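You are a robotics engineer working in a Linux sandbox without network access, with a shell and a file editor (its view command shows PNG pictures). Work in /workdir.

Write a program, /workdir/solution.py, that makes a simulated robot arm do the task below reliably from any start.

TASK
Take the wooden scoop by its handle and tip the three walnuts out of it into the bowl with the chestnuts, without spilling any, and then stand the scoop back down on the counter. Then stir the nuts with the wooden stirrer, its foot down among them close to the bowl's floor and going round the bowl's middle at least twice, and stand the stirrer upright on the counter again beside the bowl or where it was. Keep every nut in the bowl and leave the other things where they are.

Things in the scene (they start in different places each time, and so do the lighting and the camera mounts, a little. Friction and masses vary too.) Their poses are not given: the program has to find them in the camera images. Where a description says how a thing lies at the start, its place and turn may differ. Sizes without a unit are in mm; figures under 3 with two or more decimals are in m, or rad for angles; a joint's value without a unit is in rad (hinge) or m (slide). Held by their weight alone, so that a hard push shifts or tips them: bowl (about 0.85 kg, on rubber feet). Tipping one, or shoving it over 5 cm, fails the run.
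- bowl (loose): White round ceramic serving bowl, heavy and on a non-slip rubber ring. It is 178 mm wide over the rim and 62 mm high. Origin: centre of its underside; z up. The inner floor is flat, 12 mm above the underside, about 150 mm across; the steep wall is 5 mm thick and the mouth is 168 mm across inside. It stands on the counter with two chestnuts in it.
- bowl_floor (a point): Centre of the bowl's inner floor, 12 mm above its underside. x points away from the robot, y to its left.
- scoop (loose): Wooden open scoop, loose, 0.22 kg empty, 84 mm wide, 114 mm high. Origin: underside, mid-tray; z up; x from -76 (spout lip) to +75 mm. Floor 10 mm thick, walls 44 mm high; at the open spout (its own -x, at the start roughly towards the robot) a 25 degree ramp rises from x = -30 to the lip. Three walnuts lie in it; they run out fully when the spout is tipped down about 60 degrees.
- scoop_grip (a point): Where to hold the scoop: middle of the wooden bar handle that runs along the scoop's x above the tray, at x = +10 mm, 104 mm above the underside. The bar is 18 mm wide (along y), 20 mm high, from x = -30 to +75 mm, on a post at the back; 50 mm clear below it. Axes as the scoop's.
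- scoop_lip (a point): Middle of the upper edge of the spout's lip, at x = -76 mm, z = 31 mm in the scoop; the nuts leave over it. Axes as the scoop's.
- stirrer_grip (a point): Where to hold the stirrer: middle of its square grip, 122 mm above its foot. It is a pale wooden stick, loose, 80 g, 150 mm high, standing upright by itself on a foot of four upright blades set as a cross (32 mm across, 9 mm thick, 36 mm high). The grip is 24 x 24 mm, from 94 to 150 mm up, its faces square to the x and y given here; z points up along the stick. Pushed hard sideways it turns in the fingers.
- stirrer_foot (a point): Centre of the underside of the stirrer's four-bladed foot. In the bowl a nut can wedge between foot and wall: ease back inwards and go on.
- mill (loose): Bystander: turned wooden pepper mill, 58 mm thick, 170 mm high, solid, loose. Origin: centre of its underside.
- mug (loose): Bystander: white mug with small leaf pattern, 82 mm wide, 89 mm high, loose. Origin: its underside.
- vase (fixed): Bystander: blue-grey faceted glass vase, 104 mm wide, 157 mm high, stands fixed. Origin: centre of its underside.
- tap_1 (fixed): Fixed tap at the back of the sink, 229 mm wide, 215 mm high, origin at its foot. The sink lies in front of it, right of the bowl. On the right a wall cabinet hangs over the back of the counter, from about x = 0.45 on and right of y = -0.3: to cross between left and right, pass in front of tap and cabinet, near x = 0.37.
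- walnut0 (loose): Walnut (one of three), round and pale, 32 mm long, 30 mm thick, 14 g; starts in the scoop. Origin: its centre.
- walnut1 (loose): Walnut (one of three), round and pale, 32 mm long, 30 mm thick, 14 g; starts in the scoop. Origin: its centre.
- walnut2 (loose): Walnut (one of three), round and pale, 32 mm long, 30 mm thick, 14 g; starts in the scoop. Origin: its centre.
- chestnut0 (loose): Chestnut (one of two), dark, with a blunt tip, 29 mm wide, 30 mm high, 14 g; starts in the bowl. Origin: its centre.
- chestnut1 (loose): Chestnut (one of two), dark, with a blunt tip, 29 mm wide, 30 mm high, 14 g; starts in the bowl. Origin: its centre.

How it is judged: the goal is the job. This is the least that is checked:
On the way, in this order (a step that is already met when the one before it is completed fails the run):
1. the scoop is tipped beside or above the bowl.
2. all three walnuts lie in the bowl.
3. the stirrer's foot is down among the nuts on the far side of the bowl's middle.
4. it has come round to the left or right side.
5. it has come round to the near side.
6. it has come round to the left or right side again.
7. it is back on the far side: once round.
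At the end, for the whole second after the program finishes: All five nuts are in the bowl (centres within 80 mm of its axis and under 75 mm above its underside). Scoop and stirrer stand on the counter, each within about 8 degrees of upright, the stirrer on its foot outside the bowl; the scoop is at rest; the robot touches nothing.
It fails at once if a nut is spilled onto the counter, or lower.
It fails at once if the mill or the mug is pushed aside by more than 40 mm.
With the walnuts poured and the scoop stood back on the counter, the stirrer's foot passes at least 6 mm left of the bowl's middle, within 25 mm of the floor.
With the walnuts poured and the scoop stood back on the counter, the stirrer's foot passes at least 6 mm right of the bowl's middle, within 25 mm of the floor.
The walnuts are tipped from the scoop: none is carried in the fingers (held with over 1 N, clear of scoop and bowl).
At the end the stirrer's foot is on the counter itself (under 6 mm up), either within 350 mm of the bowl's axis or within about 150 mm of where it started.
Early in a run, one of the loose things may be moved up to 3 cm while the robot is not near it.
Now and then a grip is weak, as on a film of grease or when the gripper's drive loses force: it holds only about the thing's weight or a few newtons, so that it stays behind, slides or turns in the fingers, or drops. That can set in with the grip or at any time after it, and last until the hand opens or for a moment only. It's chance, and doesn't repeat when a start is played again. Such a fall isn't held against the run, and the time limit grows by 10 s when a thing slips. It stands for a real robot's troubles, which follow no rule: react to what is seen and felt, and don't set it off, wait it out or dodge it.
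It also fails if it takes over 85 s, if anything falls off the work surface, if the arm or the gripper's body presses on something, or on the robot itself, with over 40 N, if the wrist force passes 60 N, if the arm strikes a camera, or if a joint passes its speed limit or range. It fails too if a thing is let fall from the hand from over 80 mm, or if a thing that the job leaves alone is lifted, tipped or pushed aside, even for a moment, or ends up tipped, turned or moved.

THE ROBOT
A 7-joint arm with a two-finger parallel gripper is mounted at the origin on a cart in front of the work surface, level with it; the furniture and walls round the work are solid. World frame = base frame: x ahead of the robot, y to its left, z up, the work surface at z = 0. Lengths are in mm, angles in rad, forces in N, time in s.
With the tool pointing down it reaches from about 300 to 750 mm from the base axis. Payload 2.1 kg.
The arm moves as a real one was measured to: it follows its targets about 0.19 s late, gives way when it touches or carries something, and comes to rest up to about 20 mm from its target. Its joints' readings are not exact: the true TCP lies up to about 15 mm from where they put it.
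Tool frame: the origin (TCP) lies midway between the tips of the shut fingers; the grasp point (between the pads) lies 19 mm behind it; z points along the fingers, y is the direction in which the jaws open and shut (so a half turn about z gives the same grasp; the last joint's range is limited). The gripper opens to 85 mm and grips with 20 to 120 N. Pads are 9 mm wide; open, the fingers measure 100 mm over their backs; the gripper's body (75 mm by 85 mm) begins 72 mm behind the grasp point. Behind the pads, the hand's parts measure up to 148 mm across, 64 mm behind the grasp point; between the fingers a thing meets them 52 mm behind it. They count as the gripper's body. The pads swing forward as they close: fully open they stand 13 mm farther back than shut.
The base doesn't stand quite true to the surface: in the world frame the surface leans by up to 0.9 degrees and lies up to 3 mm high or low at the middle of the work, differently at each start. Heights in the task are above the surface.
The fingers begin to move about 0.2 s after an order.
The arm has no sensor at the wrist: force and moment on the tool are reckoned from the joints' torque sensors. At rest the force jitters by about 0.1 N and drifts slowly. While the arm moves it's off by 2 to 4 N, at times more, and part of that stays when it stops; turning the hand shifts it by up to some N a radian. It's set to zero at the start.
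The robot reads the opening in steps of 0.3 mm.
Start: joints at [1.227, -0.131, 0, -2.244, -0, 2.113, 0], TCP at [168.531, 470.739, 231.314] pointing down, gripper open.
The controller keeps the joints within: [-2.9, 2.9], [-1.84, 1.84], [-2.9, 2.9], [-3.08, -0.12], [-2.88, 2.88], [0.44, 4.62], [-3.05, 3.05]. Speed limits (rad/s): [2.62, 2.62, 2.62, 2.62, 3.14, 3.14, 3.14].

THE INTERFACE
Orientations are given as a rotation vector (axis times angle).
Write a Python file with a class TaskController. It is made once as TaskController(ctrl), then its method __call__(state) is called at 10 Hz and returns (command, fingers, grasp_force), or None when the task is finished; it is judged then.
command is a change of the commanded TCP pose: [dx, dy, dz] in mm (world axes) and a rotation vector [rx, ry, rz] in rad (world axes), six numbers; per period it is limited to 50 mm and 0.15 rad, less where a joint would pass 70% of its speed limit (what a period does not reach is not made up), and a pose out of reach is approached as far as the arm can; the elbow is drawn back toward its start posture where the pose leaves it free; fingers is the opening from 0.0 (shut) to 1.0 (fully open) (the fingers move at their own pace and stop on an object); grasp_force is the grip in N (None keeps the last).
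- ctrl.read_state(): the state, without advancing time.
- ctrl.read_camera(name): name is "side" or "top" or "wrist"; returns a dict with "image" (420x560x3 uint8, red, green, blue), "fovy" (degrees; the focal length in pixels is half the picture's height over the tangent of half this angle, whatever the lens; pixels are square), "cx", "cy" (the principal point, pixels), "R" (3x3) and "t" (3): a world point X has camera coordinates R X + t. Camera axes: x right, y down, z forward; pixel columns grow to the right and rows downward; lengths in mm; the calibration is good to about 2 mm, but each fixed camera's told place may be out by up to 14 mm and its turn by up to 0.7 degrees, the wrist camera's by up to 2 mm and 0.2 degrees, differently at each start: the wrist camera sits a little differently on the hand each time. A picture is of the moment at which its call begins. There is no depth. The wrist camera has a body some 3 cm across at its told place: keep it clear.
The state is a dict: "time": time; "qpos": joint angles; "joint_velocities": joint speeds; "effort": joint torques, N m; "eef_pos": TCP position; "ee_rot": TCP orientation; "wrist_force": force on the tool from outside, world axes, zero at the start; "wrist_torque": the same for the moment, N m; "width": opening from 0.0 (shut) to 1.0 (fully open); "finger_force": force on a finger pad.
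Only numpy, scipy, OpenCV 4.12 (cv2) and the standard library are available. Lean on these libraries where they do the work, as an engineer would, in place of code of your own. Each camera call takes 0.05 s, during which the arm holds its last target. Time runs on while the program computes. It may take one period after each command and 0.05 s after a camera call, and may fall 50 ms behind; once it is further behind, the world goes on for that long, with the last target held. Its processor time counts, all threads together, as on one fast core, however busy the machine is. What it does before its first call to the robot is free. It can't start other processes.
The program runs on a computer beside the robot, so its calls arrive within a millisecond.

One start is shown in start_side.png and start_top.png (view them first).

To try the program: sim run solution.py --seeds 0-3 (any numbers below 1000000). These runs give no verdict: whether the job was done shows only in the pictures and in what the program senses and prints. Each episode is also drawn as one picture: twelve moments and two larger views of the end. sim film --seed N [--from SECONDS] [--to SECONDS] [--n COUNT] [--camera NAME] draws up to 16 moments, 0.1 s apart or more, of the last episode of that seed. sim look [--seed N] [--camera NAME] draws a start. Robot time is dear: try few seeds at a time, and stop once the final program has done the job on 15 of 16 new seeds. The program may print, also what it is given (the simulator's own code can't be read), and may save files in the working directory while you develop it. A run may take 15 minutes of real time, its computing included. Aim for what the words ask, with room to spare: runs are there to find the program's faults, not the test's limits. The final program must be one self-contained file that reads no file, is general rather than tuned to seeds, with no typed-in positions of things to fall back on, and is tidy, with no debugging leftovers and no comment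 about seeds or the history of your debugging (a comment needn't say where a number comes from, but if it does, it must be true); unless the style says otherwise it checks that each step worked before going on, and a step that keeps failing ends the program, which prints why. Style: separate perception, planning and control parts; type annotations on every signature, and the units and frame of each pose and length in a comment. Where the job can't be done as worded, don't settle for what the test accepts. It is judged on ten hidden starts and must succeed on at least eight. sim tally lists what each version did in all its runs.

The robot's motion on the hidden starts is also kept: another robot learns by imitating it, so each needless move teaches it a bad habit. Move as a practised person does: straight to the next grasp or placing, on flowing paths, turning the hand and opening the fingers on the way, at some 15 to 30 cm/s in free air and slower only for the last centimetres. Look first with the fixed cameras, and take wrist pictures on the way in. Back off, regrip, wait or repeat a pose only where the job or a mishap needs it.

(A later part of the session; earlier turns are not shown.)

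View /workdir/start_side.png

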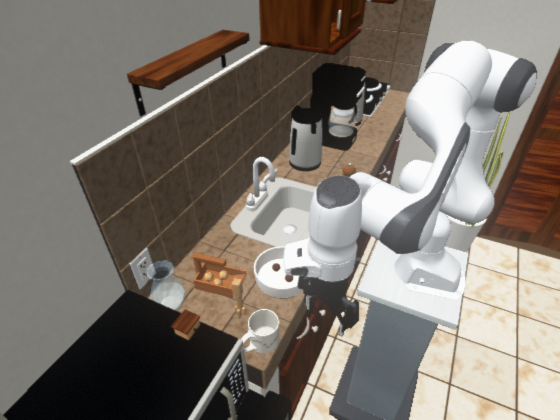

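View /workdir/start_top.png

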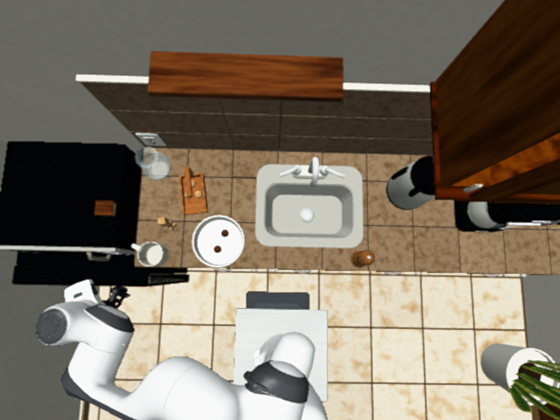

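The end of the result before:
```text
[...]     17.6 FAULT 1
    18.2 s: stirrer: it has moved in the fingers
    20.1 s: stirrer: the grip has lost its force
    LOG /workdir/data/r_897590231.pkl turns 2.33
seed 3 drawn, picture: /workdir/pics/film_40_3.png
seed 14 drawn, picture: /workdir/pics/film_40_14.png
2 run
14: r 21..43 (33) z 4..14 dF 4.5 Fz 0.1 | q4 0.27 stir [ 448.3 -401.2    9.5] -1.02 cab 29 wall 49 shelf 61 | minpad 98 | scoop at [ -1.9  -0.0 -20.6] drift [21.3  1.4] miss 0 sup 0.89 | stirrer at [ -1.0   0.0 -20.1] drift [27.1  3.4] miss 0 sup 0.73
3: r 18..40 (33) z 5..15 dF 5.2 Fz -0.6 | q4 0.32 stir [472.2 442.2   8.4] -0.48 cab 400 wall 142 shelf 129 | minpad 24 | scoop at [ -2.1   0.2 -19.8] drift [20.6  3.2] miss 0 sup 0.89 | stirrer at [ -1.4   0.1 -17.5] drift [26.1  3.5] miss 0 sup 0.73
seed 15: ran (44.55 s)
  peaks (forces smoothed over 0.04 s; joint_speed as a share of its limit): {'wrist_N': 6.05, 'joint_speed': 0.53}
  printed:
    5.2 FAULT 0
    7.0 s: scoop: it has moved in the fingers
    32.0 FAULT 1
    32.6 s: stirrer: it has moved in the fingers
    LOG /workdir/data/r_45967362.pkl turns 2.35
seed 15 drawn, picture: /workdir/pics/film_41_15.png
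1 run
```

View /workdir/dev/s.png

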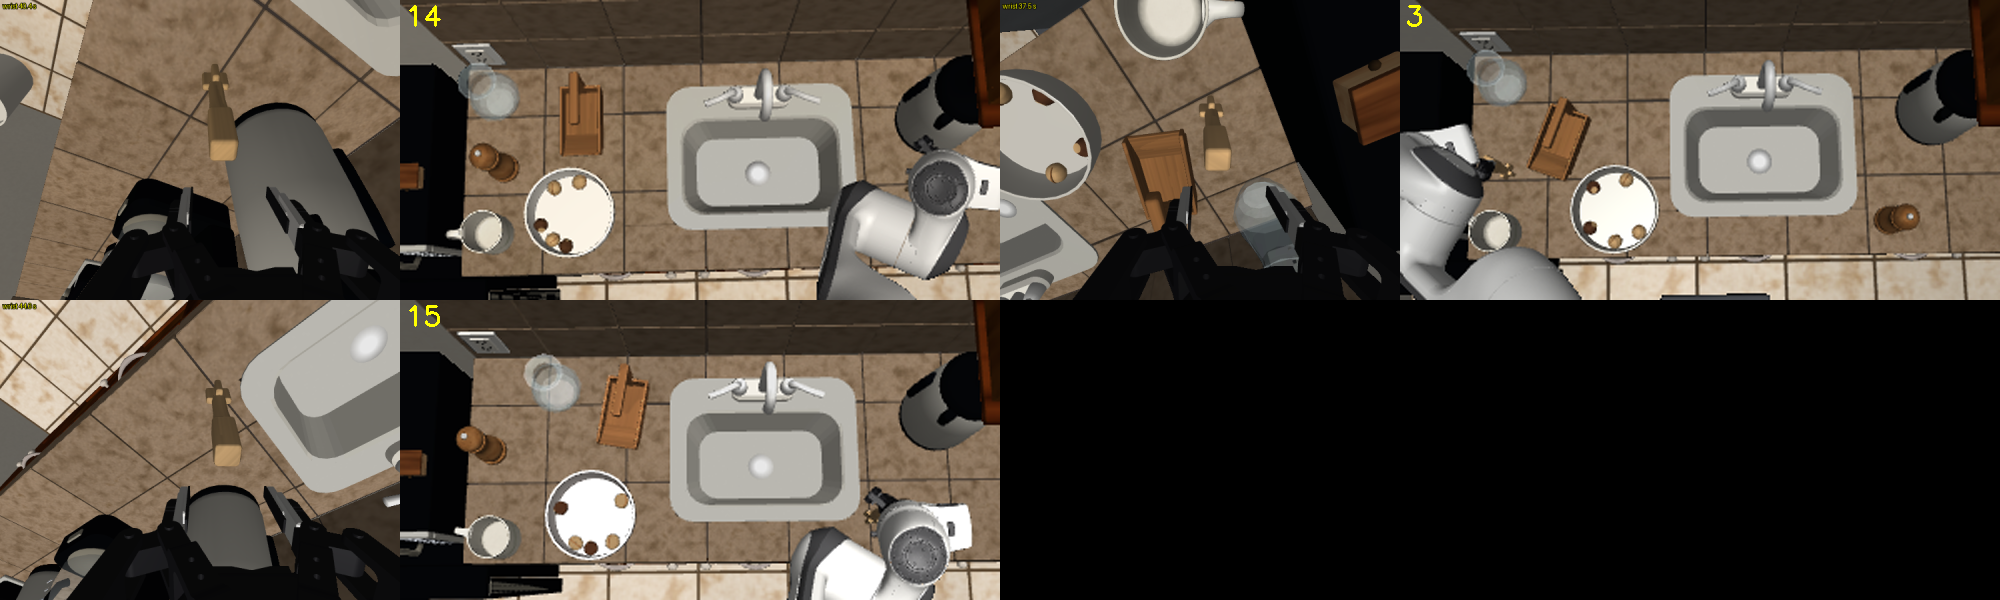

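```bash
cd /workdir; OMP_NUM_THREADS=1 python3 dev/show.py "table(3,19.4,22.4)"; cat solution.py | sed -n '95,2000p'; awk 'length>100{print FILENAME": "FNR}' solution.py; python3 -m pyflakes solution.py 2>&1 | head
```

```text
19.45 take                     [478.0 439.1 108.8] off [-1.9  1.1 -0.9] F [-0.6 -2.4 -0.4] w56.0 f0 qd0.0 c0 
19.55 take                     [477.6 439.2 108.3] off [-1.9  1.1 -0.9] F [-0.5 -2.7 -0.5] w42.7 f0 qd0.0 c0 
19.65 take                     [477.6 439.5 108.4] off [-1.9  1.1 -0.9] F [-0.2 -2.5 -0.3] w27.9 f0 qd0.0 c0 
19.75 take/carry/travel        [477.9 439.7 108.8] off [-2.0  1.1 -0.6] F [-0.5 -2.5  0.2] w21.8 f98 qd0.0 c16 obj [477.8 439.7   8.0] tilt 2
19.90 take/carry/travel        [477.9 439.8 108.8] off [-2.1  1.0 -0.4] F [-0.3 -2.3  0.2] w21.8 f98 qd0.0 c0 obj [477.9 439.8   8.0] tilt 2
20.00 take/carry/travel        [478.0 439.8 108.8] off [-2.3  1.0  0.3] F [-0.3 -2.1 -0.4] w23.4 f26 qd0.0 c20 obj [478.0 439.7   8.0] tilt 2
20.15 wait                     [478.3 439.6 109.1] off [-2.4  1.0  1.4] F [-0.6 -2.4 -1.0] w23.4 f24 qd0.0 c0 obj [478.4 439.6   8.3] tilt 2
20.25 wait                     [478.6 440.0 110.6] off [-2.6  0.9  3.3] F [-0.9 -2.7 -1.1] w23.4 f24 qd0.0 c21 obj [478.4 439.4  10.3] tilt 2
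20.40 wait                     [479.1 440.7 113.2] off [-2.8  0.8  4.4] F [-1.5 -2.0 -1.3] w23.4 f24 qd0.0 c1 obj [479.1 440.4  12.8] tilt 2
20.50 er/put_down/carry/travel [479.0 440.8 113.4] off [-3.1  0.5  5.4] F [-1.4 -1.9 -1.7] w23.4 f24 qd0.0 c21 obj [479.1 440.4  13.1] tilt 2
20.65 rescue_stirrer/put_down  [479.0 441.0 113.8] off [-3.4  0.3  6.3] F [-1.3 -2.0 -1.6] w23.4 f24 qd0.0 c0 obj [479.1 440.6  13.5] tilt 2
20.75 rescue_stirrer/put_down  [479.1 441.2 114.4] off [-3.7 -0.1  7.0] F [-1.5 -2.1 -1.3] w23.4 f24 qd0.0 c2 obj [479.2 440.9  14.1] tilt 2
20.85 rescue_stirrer/put_down  [479.3 441.2 114.9] off [-4.1 -0.4  7.5] F [-1.4 -2.1 -1.6] w23.4 f24 qd0.0 c2 obj [479.4 441.0  14.6] tilt 2
20.95 rescue_stirrer/put_down  [479.4 440.9 114.9] off [-4.5 -0.8  7.7] F [-1.1 -1.9 -1.5] w23.4 f24 qd0.0 c0 obj [479.4 440.8  14.6] tilt 2
21.05 rescue_stirrer/put_down  [478.8 439.9 113.8] off [-4.9 -1.0  7.5] F [-0.9 -1.7 -1.3] w23.4 f24 qd0.0 c0 obj [478.7 439.6  13.5] tilt 2
21.15 rescue_stirrer/put_down  [477.5 438.4 111.9] off [-4.9 -1.0  7.5] F [-1.3 -1.9 -1.3] w23.4 f24 qd0.1 c0 obj [477.2 437.8  11.6] tilt 2
21.25 rescue_stirrer/put_down  [476.2 437.3 109.2] off [-4.9 -1.0  7.5] F [-1.2 -2.3 -1.1] w23.4 f24 qd0.1 c0 obj [475.7 436.7   8.9] tilt 2
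21.35 t_down/let_go/wait_until [475.5 436.9 107.2] off [-4.9 -1.0  7.5] F [-1.2 -2.6  2.0] w23.4 f24 qd0.1 c1 
21.45 t_down/let_go/wait_until [475.6 436.7 106.5] off [-4.9 -1.0  7.5] F [-0.8 -2.7  1.7] w23.4 f24 qd0.0 c0 
21.55 t_down/let_go/wait_until [475.6 436.7 106.6] off [-4.9 -1.0  7.5] F [-0.6 -2.5 -0.7] w23.4 f24 qd0.0 c0 
21.65 take/travel              [475.6 436.9 106.8] off [-4.7 -0.7  7.3] F [-0.7 -2.6 -0.2] w36.7 f0 qd0.0 c25 
21.80 take/travel              [475.7 437.0 107.3] off [-4.4 -0.4  7.1] F [-0.5 -2.5 -0.2] w55.7 f0 qd0.0 c1 
21.90 take/travel              [476.0 437.5 109.0] off [-4.3 -0.3  7.3] F [-0.4 -2.3 -0.9] w56.0 f0 qd0.0 c27 
22.05 take/travel              [477.6 440.0 117.6] off [-4.5 -0.5  7.5] F [ 0.2 -1.7 -1.1] w56.0 f0 qd0.1 c0 
22.15 take/travel              [477.7 440.3 124.7] off [-5.1 -1.2  7.8] F [-0.1 -2.5 -1.3] w56.0 f0 qd0.1 c24 
22.30 take/travel              [477.0 439.9 132.1] off [-5.8 -2.0  7.4] F [ 0.3 -1.7 -0.1] w56.0 f0 qd0.0 c0 
22.40 take/settle/wait_until   [476.4 439.6 131.9] off [-6.4 -2.8  6.4] F [-0.1 -1.1 -0.3] w56.0 f0 qd0.0 c0 
    """Length of a vector."""
    return float(np.linalg.norm(vector))


# =============================================================================================
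# Perception
# =============================================================================================

class View:
    """One picture (float RGB) with its calibration."""

    def __init__(self, shot: dict[str, Any]) -> None:
        self.rgb = cv2.GaussianBlur(shot["image"].astype(np.float32), (0, 0), 0.7)
        self.rotation = np.asarray(shot["R"])  # world to camera
        self.translation = np.asarray(shot["t"])  # mm, camera frame
        self.centre = np.array([shot["cx"], shot["cy"]])  # px
        self.focal = 0.5 * self.rgb.shape[0] / np.tan(np.radians(shot["fovy"]) / 2)  # px
        self.origin = -self.rotation.T @ self.translation  # mm, world
        self.clear = (self.rgb[..., 0] > 24.0).astype(np.uint8)  # not the black hand

    def without(self, mask: Array) -> View:
        """This view with the pixels of `mask`, and a margin round them, marked as hidden."""
        view = copy.copy(self)
        view.clear = self.clear & (cv2.dilate(mask, np.ones((11, 11))) == 0)
        return view

    def project(self, points: Array) -> Array:
        """Pixels of world points (mm)."""
        local = points @ self.rotation.T + self.translation
        return self.focal * local[..., :2] / np.maximum(local[..., 2:], 1.0) + self.centre

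    def back_project(self, pixel: Array, height: float) -> Array:
        """World point (mm) at z = `height` (mm) that is seen at `pixel`."""
        ray = self.rotation.T @ np.r_[(pixel - self.centre) / self.focal, 1.0]
        return self.origin + ray * (height - self.origin[2]) / ray[2]

    def scale_at(self, point: Array) -> float:
        """Pixels per mm at a world point (mm)."""
        return float(self.focal / max((self.rotation @ point + self.translation)[2], 1.0))


def sample(image: Array, pixels: Array) -> Array:
    """Values of `image` at an (n, m, 2) array of pixels; zero outside the picture."""
    return cv2.remap(image, pixels.astype(np.float32), None, cv2.INTER_LINEAR)


def redness(rgb: Array) -> Array:
    """High on the orange wood of scoop and mill, whether lit or shaded."""
    return 100.0 * np.log((rgb[..., 0] + 4.0) / (rgb[..., 2] + 4.0))


def paleness(rgb: Array) -> Array:
    """High on lit pale wood; low on the counter, on orange wood and on white."""
    red, green, blue = cv2.split(rgb)
    return np.minimum(3.2 * green - red - 2.0 * blue, red - blue)


def whiteness(rgb: Array) -> Array:
    """High on white, the more so where it is lit."""
    return 100.0 * rgb[..., 2] / (rgb[..., 0] + 20.0) + 0.3 * rgb[..., 2]


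def box(x: Sequence[float], y: Sequence[float], z: Sequence[float]) -> Array:
    """Corners (mm) of the box with the given extents; a single z makes it a flat face."""
    return np.array(list(itertools.product(x, y, z)), float)


def disc(radius: float, z: float) -> Array:
    """Points (mm) round a level circle about the z axis."""
    angles = np.linspace(0.0, 2 * np.pi, 36, endpoint=False)
    return np.c_[radius * np.cos(angles), radius * np.sin(angles), np.full(angles.size, z)]


@dataclass(frozen=True)
class Shape:
    """How a thing looks: convex parts (mm, its own frame), listed from the bottom up.

    A part marked True stands out in the picture `cue`; one marked False only hides others.
    """

    parts: tuple[tuple[Array, bool], ...]
    cue: Callable[[Array], Array]
    anchor: Array  # mm, own frame: the point about which pose corrections turn
    middle: Array  # mm, own frame: the middle of what stands out, seen from above
    spacing: float  # px between outline samples
    min_visible: float  # share of the outline that must be in view to fix the pose
    side_play: float = 0.0  # mm it may plausibly slide along its own x when held
    swing: float = 0.0  # rad it may plausibly pitch between the pads
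    symmetry: float = 2 * np.pi  # rad about z after which it looks the same


SCOOP = Shape(
    parts=(
        (box((-67, 67), (-42, 42), (0, 10)), True),
        (box((-74, 67), (-42, -36), (27, 43)), True),
        (box((-74, 67), (36, 42), (27, 43)), True),
        (box((-67, 67), (-42, 42), (10, 43)), True),
        (np.r_[box((-77,), (-42, 42), (27,)), box((-75,), (-42, 42), (31,)),
               box((-30,), (-42, 42), (5, 10))], True),
        (box((60, 74), (-7, 7), (10, 94)), True),
        (box((-30, 74.5), (-8.8, 8.8), (94.5, 113)), True),
    ),
    cue=redness, anchor=SCOOP_GRIP, middle=40 * UP, spacing=5.0, min_visible=0.65,
    side_play=8.0, swing=1.3)

STIRRER = Shape(
    parts=(
        (box((-16, 16), (-4.5, 4.5), (0, 35)), False),
        (box((-4.5, 4.5), (-16, 16), (0, 35)), False),
        (box((-15, -8), (-3.5, 3.5), (36,)), True),
        (box((8, 15), (-3.5, 3.5), (36,)), True),
        (box((-3.5, 3.5), (-15, -8), (36,)), True),
        (box((-3.5, 3.5), (8, 15), (36,)), True),
        (box((-8, 8), (-8, 8), (36, 94)), False),
        (box((-12, 12), (-12, 12), (94, 149)), False),
        (box((-11.4, 11.4), (-11.4, 11.4), (149.5,)), True),
    ),
    cue=paleness, anchor=STIRRER_GRIP, middle=STIRRER_HEIGHT * UP, spacing=2.5,
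    min_visible=0.65, side_play=0.1, swing=0.45, symmetry=np.pi / 2)

BOWL = Shape(
    parts=((disc(BOWL_RIM_RADIUS, BOWL_HEIGHT), True),),
    cue=whiteness, anchor=BOWL_HEIGHT * UP, middle=BOWL_HEIGHT * UP, spacing=6.0, min_visible=0.35)


MIN_SUPPORT = 0.72  # share of the visible outline that a true fit finds in the picture
MIN_HELD_SUPPORT = 0.62  # the same for a held thing, which the pads partly hide


@dataclass(frozen=True)
class Sighting:
    """A pose fitted to one picture."""

    pose: Pose  # world
    visible: float  # share of the outline that is in the picture and clear of the black hand
    support: float  # share of the visible outline that lies on an edge in the picture


def paint(view: View, shape: Shape, pose: Pose, whole: bool = False) -> Array:
    """Mask of the pixels where `shape` at `pose` should stand out, or of the `whole` of it."""
    mask = np.zeros(view.rgb.shape[:2], np.uint8)
    for corners, shows in shape.parts:
        pixels = np.clip(view.project(transform(pose, corners)), -2000, 2000)
        hull = cv2.convexHull(np.round(16 * pixels).astype(np.int32))
        cv2.fillConvexPoly(mask, hull, int(shows or whole), shift=4)
    return mask


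def outline(view: View, shape: Shape, pose: Pose) -> tuple[Array, Array, float]:
    """Visible outline: world points (mm), outward image normals, and its share of the whole."""
    points, normals = [], []
    for corners in (transform(pose, part) for part, shows in shape.parts if shows):
        pixels = np.clip(view.project(corners), -2000, 2000)
        hull = cv2.convexHull(pixels.astype(np.float32), returnPoints=False).ravel()
        for a, b in zip(hull, np.roll(hull, -1)):
            side = pixels[b] - pixels[a]
            count = int(norm(side) / shape.spacing)
            if count:
                steps = (np.arange(count)[:, None] + 0.5) / count
                points.append(corners[a] + steps * (corners[b] - corners[a]))
                normals.append(np.tile(np.array([side[1], -side[0]]) / norm(side), (count, 1)))
    if not points:
        return np.empty((0, 3)), np.empty((0, 2)), 0.0
    points, normals = np.concatenate(points), np.concatenate(normals)
    probes = view.project(points)[:, None] + normals[:, None] * np.array([[-2.0], [2.0]])
    painted = sample(paint(view, shape, pose), probes)
    framed = sample(np.ones(view.rgb.shape[:2], np.uint8), probes).all(axis=1)
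    on_outline = (painted[:, 0] > 0) & (painted[:, 1] == 0)
    keep = on_outline & framed & (sample(view.clear, probes)[:, 0] > 0)
    whole = np.count_nonzero(on_outline | ~framed)
    return points[keep], normals[keep], np.count_nonzero(keep) / max(whole, 1)


def find_edges(cue: Array, pixels: Array, normals: Array, reach: float) -> tuple[Array, Array]:
    """Offset (px) along each normal of the steepest fall of `cue` in reach, and that fall."""
    offsets = np.arange(-reach - 1.0, reach + 1.25, 0.25)
    profiles = sample(cue, pixels[:, None] + normals[:, None] * offsets[:, None])
    falls = profiles[:, :-8] - profiles[:, 8:]
    return offsets[4:-4][falls.argmax(axis=1)], falls.max(axis=1)


def fit_outline(view: View, cue: Array, shape: Shape, pose: Pose, freedoms: Array,
                reaches: Sequence[float] = (10, 6, 4, 3, 3)) -> Sighting:
    """Pull the outline onto the picture's edges, searching `reaches` px in successive passes.

    Each row of `freedoms` is a twist (mm, rad, world axes) about the shape's anchor by which
    the pose may change; its size is that of a plausible change.
    """
    min_fall = 8.0
    visible = support = 0.0
    for reach in reaches:
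        points, normals, visible = outline(view, shape, pose)
        if len(points) < 15:
            return Sighting(pose, 0.0, 0.0)
        pixels = view.project(points)
        offsets, falls = find_edges(cue, pixels, normals, reach)
        found = falls > min_fall
        anchor = transform(pose, shape.anchor)
        motions = freedoms[:, None, :3] + np.cross(freedoms[:, None, 3:], points - anchor)
        slopes = ((view.project(points + 0.01 * motions) - pixels) * normals).sum(axis=2).T / 0.01
        matrix = np.r_[slopes[found], np.eye(len(freedoms))]
        wanted = np.r_[offsets[found], np.zeros(len(freedoms))]
        step = least_squares(lambda x: matrix @ x - wanted, np.zeros(len(freedoms)),
                             jac=lambda x: matrix.copy(), loss="cauchy", f_scale=reach / 4,
                             ftol=1e-3).x
        support = float(np.mean(found & (np.abs(slopes @ step - offsets) < 1.5)))
        pose = displaced(pose @ make_pose(shape.anchor), step @ freedoms) @ make_pose(-shape.anchor)
    return Sighting(pose, visible, support)


def slide_onto(view: View, cue: Array, shape: Shape, pose: Pose, radius: float) -> Pose:
    """`pose` slid level, by up to `radius` mm, to where the shape stands out best in `cue`."""
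    inside = cv2.resize(paint(view, shape, pose), None, fx=0.5, fy=0.5).astype(np.float32)
    ring = cv2.dilate(inside, np.ones((9, 9))) - inside
    if not inside.any() or not ring.any():
        return pose
    x, y, w, h = cv2.boundingRect((inside + ring).astype(np.uint8))
    kernel = (inside / inside.sum() - ring / ring.sum())[y:y + h, x:x + w]
    centre = transform(pose, shape.middle)
    pad = int(0.5 * radius * view.scale_at(centre)) + 1
    small = cv2.resize(cue, None, fx=0.5, fy=0.5, interpolation=cv2.INTER_AREA)
    level = float(np.median(small))
    small = np.pad(np.maximum(small, level), pad, constant_values=level)
    scores = cv2.matchTemplate(small[y:y + h + 2 * pad, x:x + w + 2 * pad], kernel, cv2.TM_CCORR)
    shift = 2.0 * (np.array(cv2.minMaxLoc(scores)[3]) - pad)
    return shifted(pose, view.back_project(view.project(centre) + shift, centre[2]) - centre)


# Freedoms of a standing thing. The small tilts cover the lean of the counter and of the wrist.
STANDING = np.diag([20.0, 20.0, 5.0, 0.004, 0.004, 0.3])


def upright(shape: Shape, pose: Pose) -> Pose:
    """`pose` with its tilt taken out about the shape's anchor."""
    return make_pose(transform(pose, shape.anchor), yaw_of(pose)) @ make_pose(-shape.anchor)


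def locate(view: View, shape: Shape, guess: Pose, trusted: bool) -> Pose | None:
    """World pose of a standing thing near `guess`, or None if the picture does not show it.

    A `trusted` guess is tried as it is before any search, and its turn is kept in the search.
< truncated lines 269-860 >
...ravel(lambda: reach_route(start, grip, tracker.pose, True)[-3:], watch)
        yield from self.settle(7.0)
        arm.opening, arm.yielding = 0.0, True
        deadline = arm.time + 1.0
        while arm.time < deadline and arm.pad_force < 0.5 * grip.force:
            yield
        arm.yielding = False
        if abs(arm.gap - grip.thickness) > 7.0:
            raise Slip("the fingers did not close on its grip")
        if arm.pad_force < 0.5 * grip.force:
            raise Slip("the grip has no force")
        self.look(now=True)
        planned = np.linalg.inv(self.view_tool) @ tracker.pose
        in_hand = locate_held(self.view, grip.shape, self.view_tool, planned)
        if in_hand is None:
            raise Slip("it is not seen in the fingers")
        origin = self.view_tool @ in_hand
        self.load = Load(grip, origin, in_hand, in_hand, origin)
        yield from self.carry([Leg(shifted(origin, 20.0 * UP), LIFT_OFF_SPEED)])

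    def put_down(self, place: Pose, tracker: Tracker) -> Steps:
        """Lower the held thing to `place` (world) until it is felt to stand, and let go."""
        arm = self.arm
        airborne = carrying = arm.force[2]  # N: upward force at the start, and lately
        if self.led_pose()[2, 3] > place[2, 3] + 10.0:
            yield from self.carry([Leg(shifted(place, 10.0 * UP), NEAR_SPEED)])
        heights = deque([np.inf] * 3, 3)  # mm above the place, in the last periods
        deadline = arm.time + 2.5
        while arm.time < deadline:
            height = self.held_pose()[2, 3] - place[2, 3]
            heights.append(height)
            arm.yielding = height < 6.0
            stalled = heights[0] - height < 0.5
            if arm.force[2] - airborne > 8.0 or self.has_lost_load():
                break
            if arm.yielding and (stalled or arm.force[2] - carrying > 2.5):
                break
            if height > 12.0:
                self.watch_load()
                carrying += 0.5 * (arm.force[2] - carrying)
            arm.advance(self.tool_legs([Leg(shifted(place, -14.0 * UP), TOUCH_SPEED)]))
            yield
        else:
            raise Failure(f"the {self.load.grip.name} does not come to stand")
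        arm.halt(at_height(arm.lead, arm.tool[2, 3] - 1.0))
        tracker.pose = at_height(upright(tracker.shape, self.held_pose()), place[2, 3])
        yield from self.let_go(self.load.grip)

    def let_go(self, grip: Grip) -> Steps:
        """Open the fingers and wait until they are off the thing."""
        self.load, self.arm.opening = None, grip.opening
        yield from self.wait_until(lambda: self.arm.gap > grip.thickness + 4.0, 1.5,
                                   "the fingers do not open")
        self.arm.yielding = False

    def leave(self, grip: Grip, tracker: Tracker) -> Steps:
        """Lift the open hand off a thing just put down, and see that it stands."""
        known = tracker.sightings

        def watch() -> None:
            if tracker.sightings == known and self.look():
                tracker.update(self.view)

        clear = shifted(grip.tool_pose(tracker.pose), 75.0 * UP)
        yield from self.travel([Leg(shifted(self.arm.lead, 40.0 * UP), CARRY_SPEED),
                                Leg(clear, CARRY_SPEED, FREE_TURN_RATE)], watch)
        yield from self.wait_until(lambda: tracker.sightings > known, 2.0,
                                   f"the {grip.name} is not seen standing", watch)


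class Job:
    """The steps of the task, each of which checks its outcome."""

    ATTEMPTS = 4

    def __init__(self, robot: Any, arm: Arm, found: Survey) -> None:
        self.arm = arm
        self.hand = Hand(robot, arm)
        self.survey = found
        self.scoop = Tracker(SCOOP, found.scoop)
        self.bowl = Tracker(BOWL, found.bowl)
        self.stirrer_hold, heading = plan_stirrer_hold(found.stirrer)
        self.stirrer = Tracker(STIRRER, make_pose(found.stirrer[:3, 3], heading))
        self.nuts = NutMap()
        self.homes: dict[str, Pose] = {}  # world: where each thing stood when first taken
        self.poured = False
        self.turns_stirred = 0.0

    def run(self) -> Steps:
        """Do the whole job."""
        yield from self.use(SCOOP_HOLD, self.scoop, self.pour, self.rescue_scoop)
        yield from self.hand.leave(SCOOP_HOLD, self.scoop)
        yield from self.use(self.stirrer_hold, self.stirrer, self.stir, self.rescue_stirrer)
        yield from self.hand.leave(self.stirrer_hold, self.stirrer)
        yield from self.hand.settle(10.0)

    def use(self, grip: Grip, tracker: Tracker, work: Callable[[Pose], Steps],
            rescue: Callable[[Pose], Generator[None, None, bool]]) -> Steps:
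        """Take a thing and work with it; after a slip, put it down and take it again."""
        hand = self.hand
        for _ in range(self.ATTEMPTS):
            try:
                yield from hand.take(grip, tracker, self.note_others)
                yield from work(self.homes.setdefault(grip.name, hand.load.origin))
                return
            except Slip as slip:
                print(f"{self.arm.time:.1f} s: {grip.name}: {slip}")
            self.arm.yielding = False
            self.arm.brake()
            load = hand.load
            if load:
                home = self.homes.setdefault(grip.name, load.origin)
                load.slipped = True
                try:
                    if not load.stayed_behind():
                        yield from hand.wait(0.35, hand.watch_load)
                    if not load.stayed_behind():
                        if (yield from rescue(home)):
                            return
                        continue
                except Slip as slip:
                    print(f"{self.arm.time:.1f} s: {grip.name}: {slip}")
                tracker.lose(at_height(load.last_seen, home[2, 3]))
            yield from hand.let_go(grip)
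        raise Failure(f"the {grip.name} keeps slipping")

    def note_others(self, view: View) -> None:
        """Use a picture taken on the way to the scoop to find bowl and stirrer as well."""
        if not self.poured:
            self.bowl.update(view)
            if not self.stirrer.sightings:
                self.stirrer.update(view)

    # ---- pouring ----

    def pour(self, home: Pose) -> Steps:
        """Carry the scoop to the bowl, tip it until it is empty and stand it back at `home`."""
        hand = self.hand
        if not self.poured:
            origin = hand.load.origin
            yield from hand.carry(lambda: self.scoop_legs(origin), self.watch_pour)
            if not self.bowl.sightings:
                raise Failure("the wrist camera has not found the bowl")
            tilts = np.linspace(0.0, POUR_TILT, 9)[1:]
            yield from hand.carry(tipping_route(self.bowl.pose, tilts, TIP_RATE), self.watch_pour)
            yield from hand.wait(0.3, self.watch_pour)
            if not self.poured:
                steeper = tipping_route(self.bowl.pose, [POUR_TILT + 0.2], TIP_RATE)
                yield from hand.carry(steeper, self.watch_pour)
                yield from hand.wait_until(lambda: self.poured, 3.0,
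                                           "a walnut stays in the scoop", self.watch_pour)
        yield from self.return_scoop(home)

    def watch_pour(self) -> None:
        """Watch the grip, the bowl while the scoop is level, and the tray once it is tipped."""
        hand = self.hand
        if hand.watch_load():
            scoop = hand.view_tool @ hand.load.in_hand
            if tip_of(scoop) < 0.2:
                self.bowl.update(hand.view_past_load())
            elif tip_of(scoop) > 0.8 and not hand.load.misses:
                self.poured = walnut_share(hand.view, scoop) < 0.008

    def scoop_legs(self, place: Pose) -> list[Leg]:
        """Scoop legs from its `place` (world) to above the bowl."""
        mill = shifted(self.survey.mill, self.bowl.pose[:3, 3] - self.survey.bowl[:3, 3])
        way = scoop_way(place, self.bowl.pose, [mill, self.stirrer.pose])
        return [Leg(pose, CARRY_SPEED) for pose in way]

    def return_scoop(self, home: Pose) -> Steps:
        """Bring the scoop level and stand it at `home` (world), from wherever it is held."""
        hand = self.hand
        lifted, via, _ = self.scoop_legs(home)
        start = hand.led_pose()
        tilts = np.arange(tip_of(start), 0.1, -0.14)[1:]
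        if norm(transform(start, SCOOP_LIP)[:2] - self.bowl.pose[:2, 3]) > BOWL_RIM_RADIUS:
            tilts = tilts[:0]
        distance = norm((start - home)[:2, 3])
        onward = [via, lifted] if distance > norm((via.goal - home)[:2, 3]) else [lifted]

        def route() -> list[Leg]:
            """Level it over the bowl, never tipping it back up if it has swung, then go home."""
            lesser = np.clip(tilts, 0.0, max(tip_of(hand.led_pose()), 0.0))
            return tipping_route(self.bowl.pose, lesser, TURN_RATE) + onward

        if distance > 15.0:
            yield from hand.carry(route)
        yield from hand.put_down(home, self.scoop)

    def rescue_scoop(self, home: Pose) -> Generator[None, None, bool]:
        """Stand a slipping scoop back at `home` (world); True if its work is done."""
        yield from self.return_scoop(home)
        return self.poured

    # ---- stirring ----

    def stir(self, home: Pose) -> Steps:
        """Carry the stirrer into the bowl, circle among the nuts and stand it back at `home`."""
        hand = self.hand
        origin = hand.load.origin
        if self.turns_stirred < STIR_TURNS:
            if not self.is_over_bowl(origin):
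                yield from self.enter_bowl(origin)
            yield from self.circle(origin)
        spot = (hand.led_pose() - self.bowl.pose)[:2, 3]
        yield from hand.carry(self.stirrer_legs(home, spot)[::-1])
        yield from hand.put_down(home, self.stirrer)

    def is_over_bowl(self, stirrer: Pose) -> bool:
        """Whether the foot of the stirrer (world pose) is within the bowl's mouth."""
        return norm((stirrer - self.bowl.pose)[:2, 3]) < BOWL_MOUTH_RADIUS

    def stirrer_legs(self, place: Pose, spot: Array) -> list[Leg]:
        """Stirrer legs from its `place` (world) to above `spot` (mm from the bowl's middle)."""
        way = stirrer_way(place, self.bowl.pose, spot, self.scoop.pose)
        return [Leg(pose, FREE_SPEED) for pose in way]

    def enter_bowl(self, origin: Pose) -> Steps:
        """Carry the stirrer from `origin` (world) into the bowl, where no nut lies."""
        hand = self.hand
        spot = np.zeros(2)  # mm from the bowl's middle

        def watch() -> None:
            if hand.watch_load() and hand.held_pose()[2, 3] > self.bowl.pose[2, 3] + BOWL_HEIGHT:
                view = hand.view_past_load()
                if self.bowl.update(view):
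                    self.nuts.update(view, self.bowl.pose)
                    spot[:] = self.nuts.free_spot(ENTRY_RADIUS, spot)

        def route() -> list[Leg]:
            low = stir_pose(origin, self.bowl.pose, spot)
            return self.stirrer_legs(origin, spot) + [
                Leg(shifted(low, 30.0 * UP), NEAR_SPEED), Leg(low, 90.0)]

        yield from hand.carry(route, watch)

    def circle(self, attitude: Pose) -> Steps:
        """Lead the foot round the bowl's middle, easing inwards when a nut wedges.

        The stirrer is kept turned as in `attitude` (world pose).
        """
        arm, hand, bowl = self.arm, self.hand, self.bowl.pose
        start = complex(*(hand.led_pose() - bowl)[:2, 3])
        radius, angle = abs(start), float(np.angle(start))
        free_force = arm.force[:2].copy()  # N
        previous = 0j
        deadline = arm.time + 16.0
        while self.turns_stirred < STIR_TURNS:
            if arm.time > deadline:
                raise Failure("the stirrer does not get round the bowl")
            hand.watch_load()
            x, y, z = (hand.held_pose() - bowl)[:3, 3]
            foot = complex(x, y)
            low = z < BOWL_FLOOR + STIR_CLEARANCE + 9.0
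            if low and min(abs(foot), abs(previous)) > 12.0:
                self.turns_stirred += float(np.angle(foot / previous)) / (2 * np.pi)
            previous = foot
            push = arm.force[:2] - free_force
            if norm(push) > 5.0:
                radius = max(radius - 4.0, 16.0)
            else:
                free_force += 0.05 * push
                radius = min(radius + 5.0, STIR_RADIUS)
            angle += STIR_RATE * PERIOD
            spot = radius * np.array([np.cos(angle), np.sin(angle)])
            arm.advance(hand.tool_legs([Leg(stir_pose(attitude, bowl, spot), CARRY_SPEED)]))
            arm.yielding = True
            yield
        arm.yielding = False

    def rescue_stirrer(self, home: Pose) -> Generator[None, None, bool]:
        """Stand a slipping stirrer at `home` (world) or in the bowl, whichever is nearer.

        Returns True if its work is done.
        """
        hand, bowl = self.hand, self.bowl.pose
        stirrer = hand.held_pose()
        spot = (stirrer - bowl)[:2, 3]
        from_home = norm((stirrer - home)[:2, 3])
        if from_home < norm(spot):
            if from_home > 20.0:
                yield from hand.carry(self.stirrer_legs(home, spot)[:1])
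            yield from hand.put_down(home, self.stirrer)
            return self.turns_stirred >= STIR_TURNS
        if stirrer[2, 3] > bowl[2, 3] + BOWL_FLOOR + NUT_SIZE:
            spot = self.nuts.free_spot(ENTRY_RADIUS, spot)
        if not self.is_over_bowl(stirrer):
            yield from hand.carry(self.stirrer_legs(home, spot)[-1:])
        spot *= min(1.0, 26.0 / max(norm(spot), 1.0))
        place = shifted(stir_pose(home, bowl, spot), -STIR_CLEARANCE * UP)
        yield from hand.put_down(place, self.stirrer)
        return False


class TaskController:
    """Runs the job, one control period per call."""

    def __init__(self, ctrl: Any) -> None:
        cv2.setNumThreads(1)
        self.robot = ctrl
        self.arm = Arm(ctrl.read_state())
        self.steps = self.run()

    def run(self) -> Steps:
        """Look with the overhead camera, then do the job."""
        for _ in range(Job.ATTEMPTS):
            found = survey(View(self.robot.read_camera("top")))
            self.arm.sense(self.robot.read_state())
            if found:
                self.job = Job(self.robot, self.arm, found)
                yield from self.job.run()
                return
            yield
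        raise Failure("the overhead camera does not show scoop, bowl and stirrer")

    def __call__(self, state: dict[str, Any]) -> tuple[Array, float, float] | None:
        self.arm.sense(state)
        try:
            next(self.steps)
        except StopIteration:
            return None
        except Failure as failure:
            print(f"{self.arm.time:.1f} s: stopped: {failure}")
            return None
        return self.arm.order()
solution.py: 713
```

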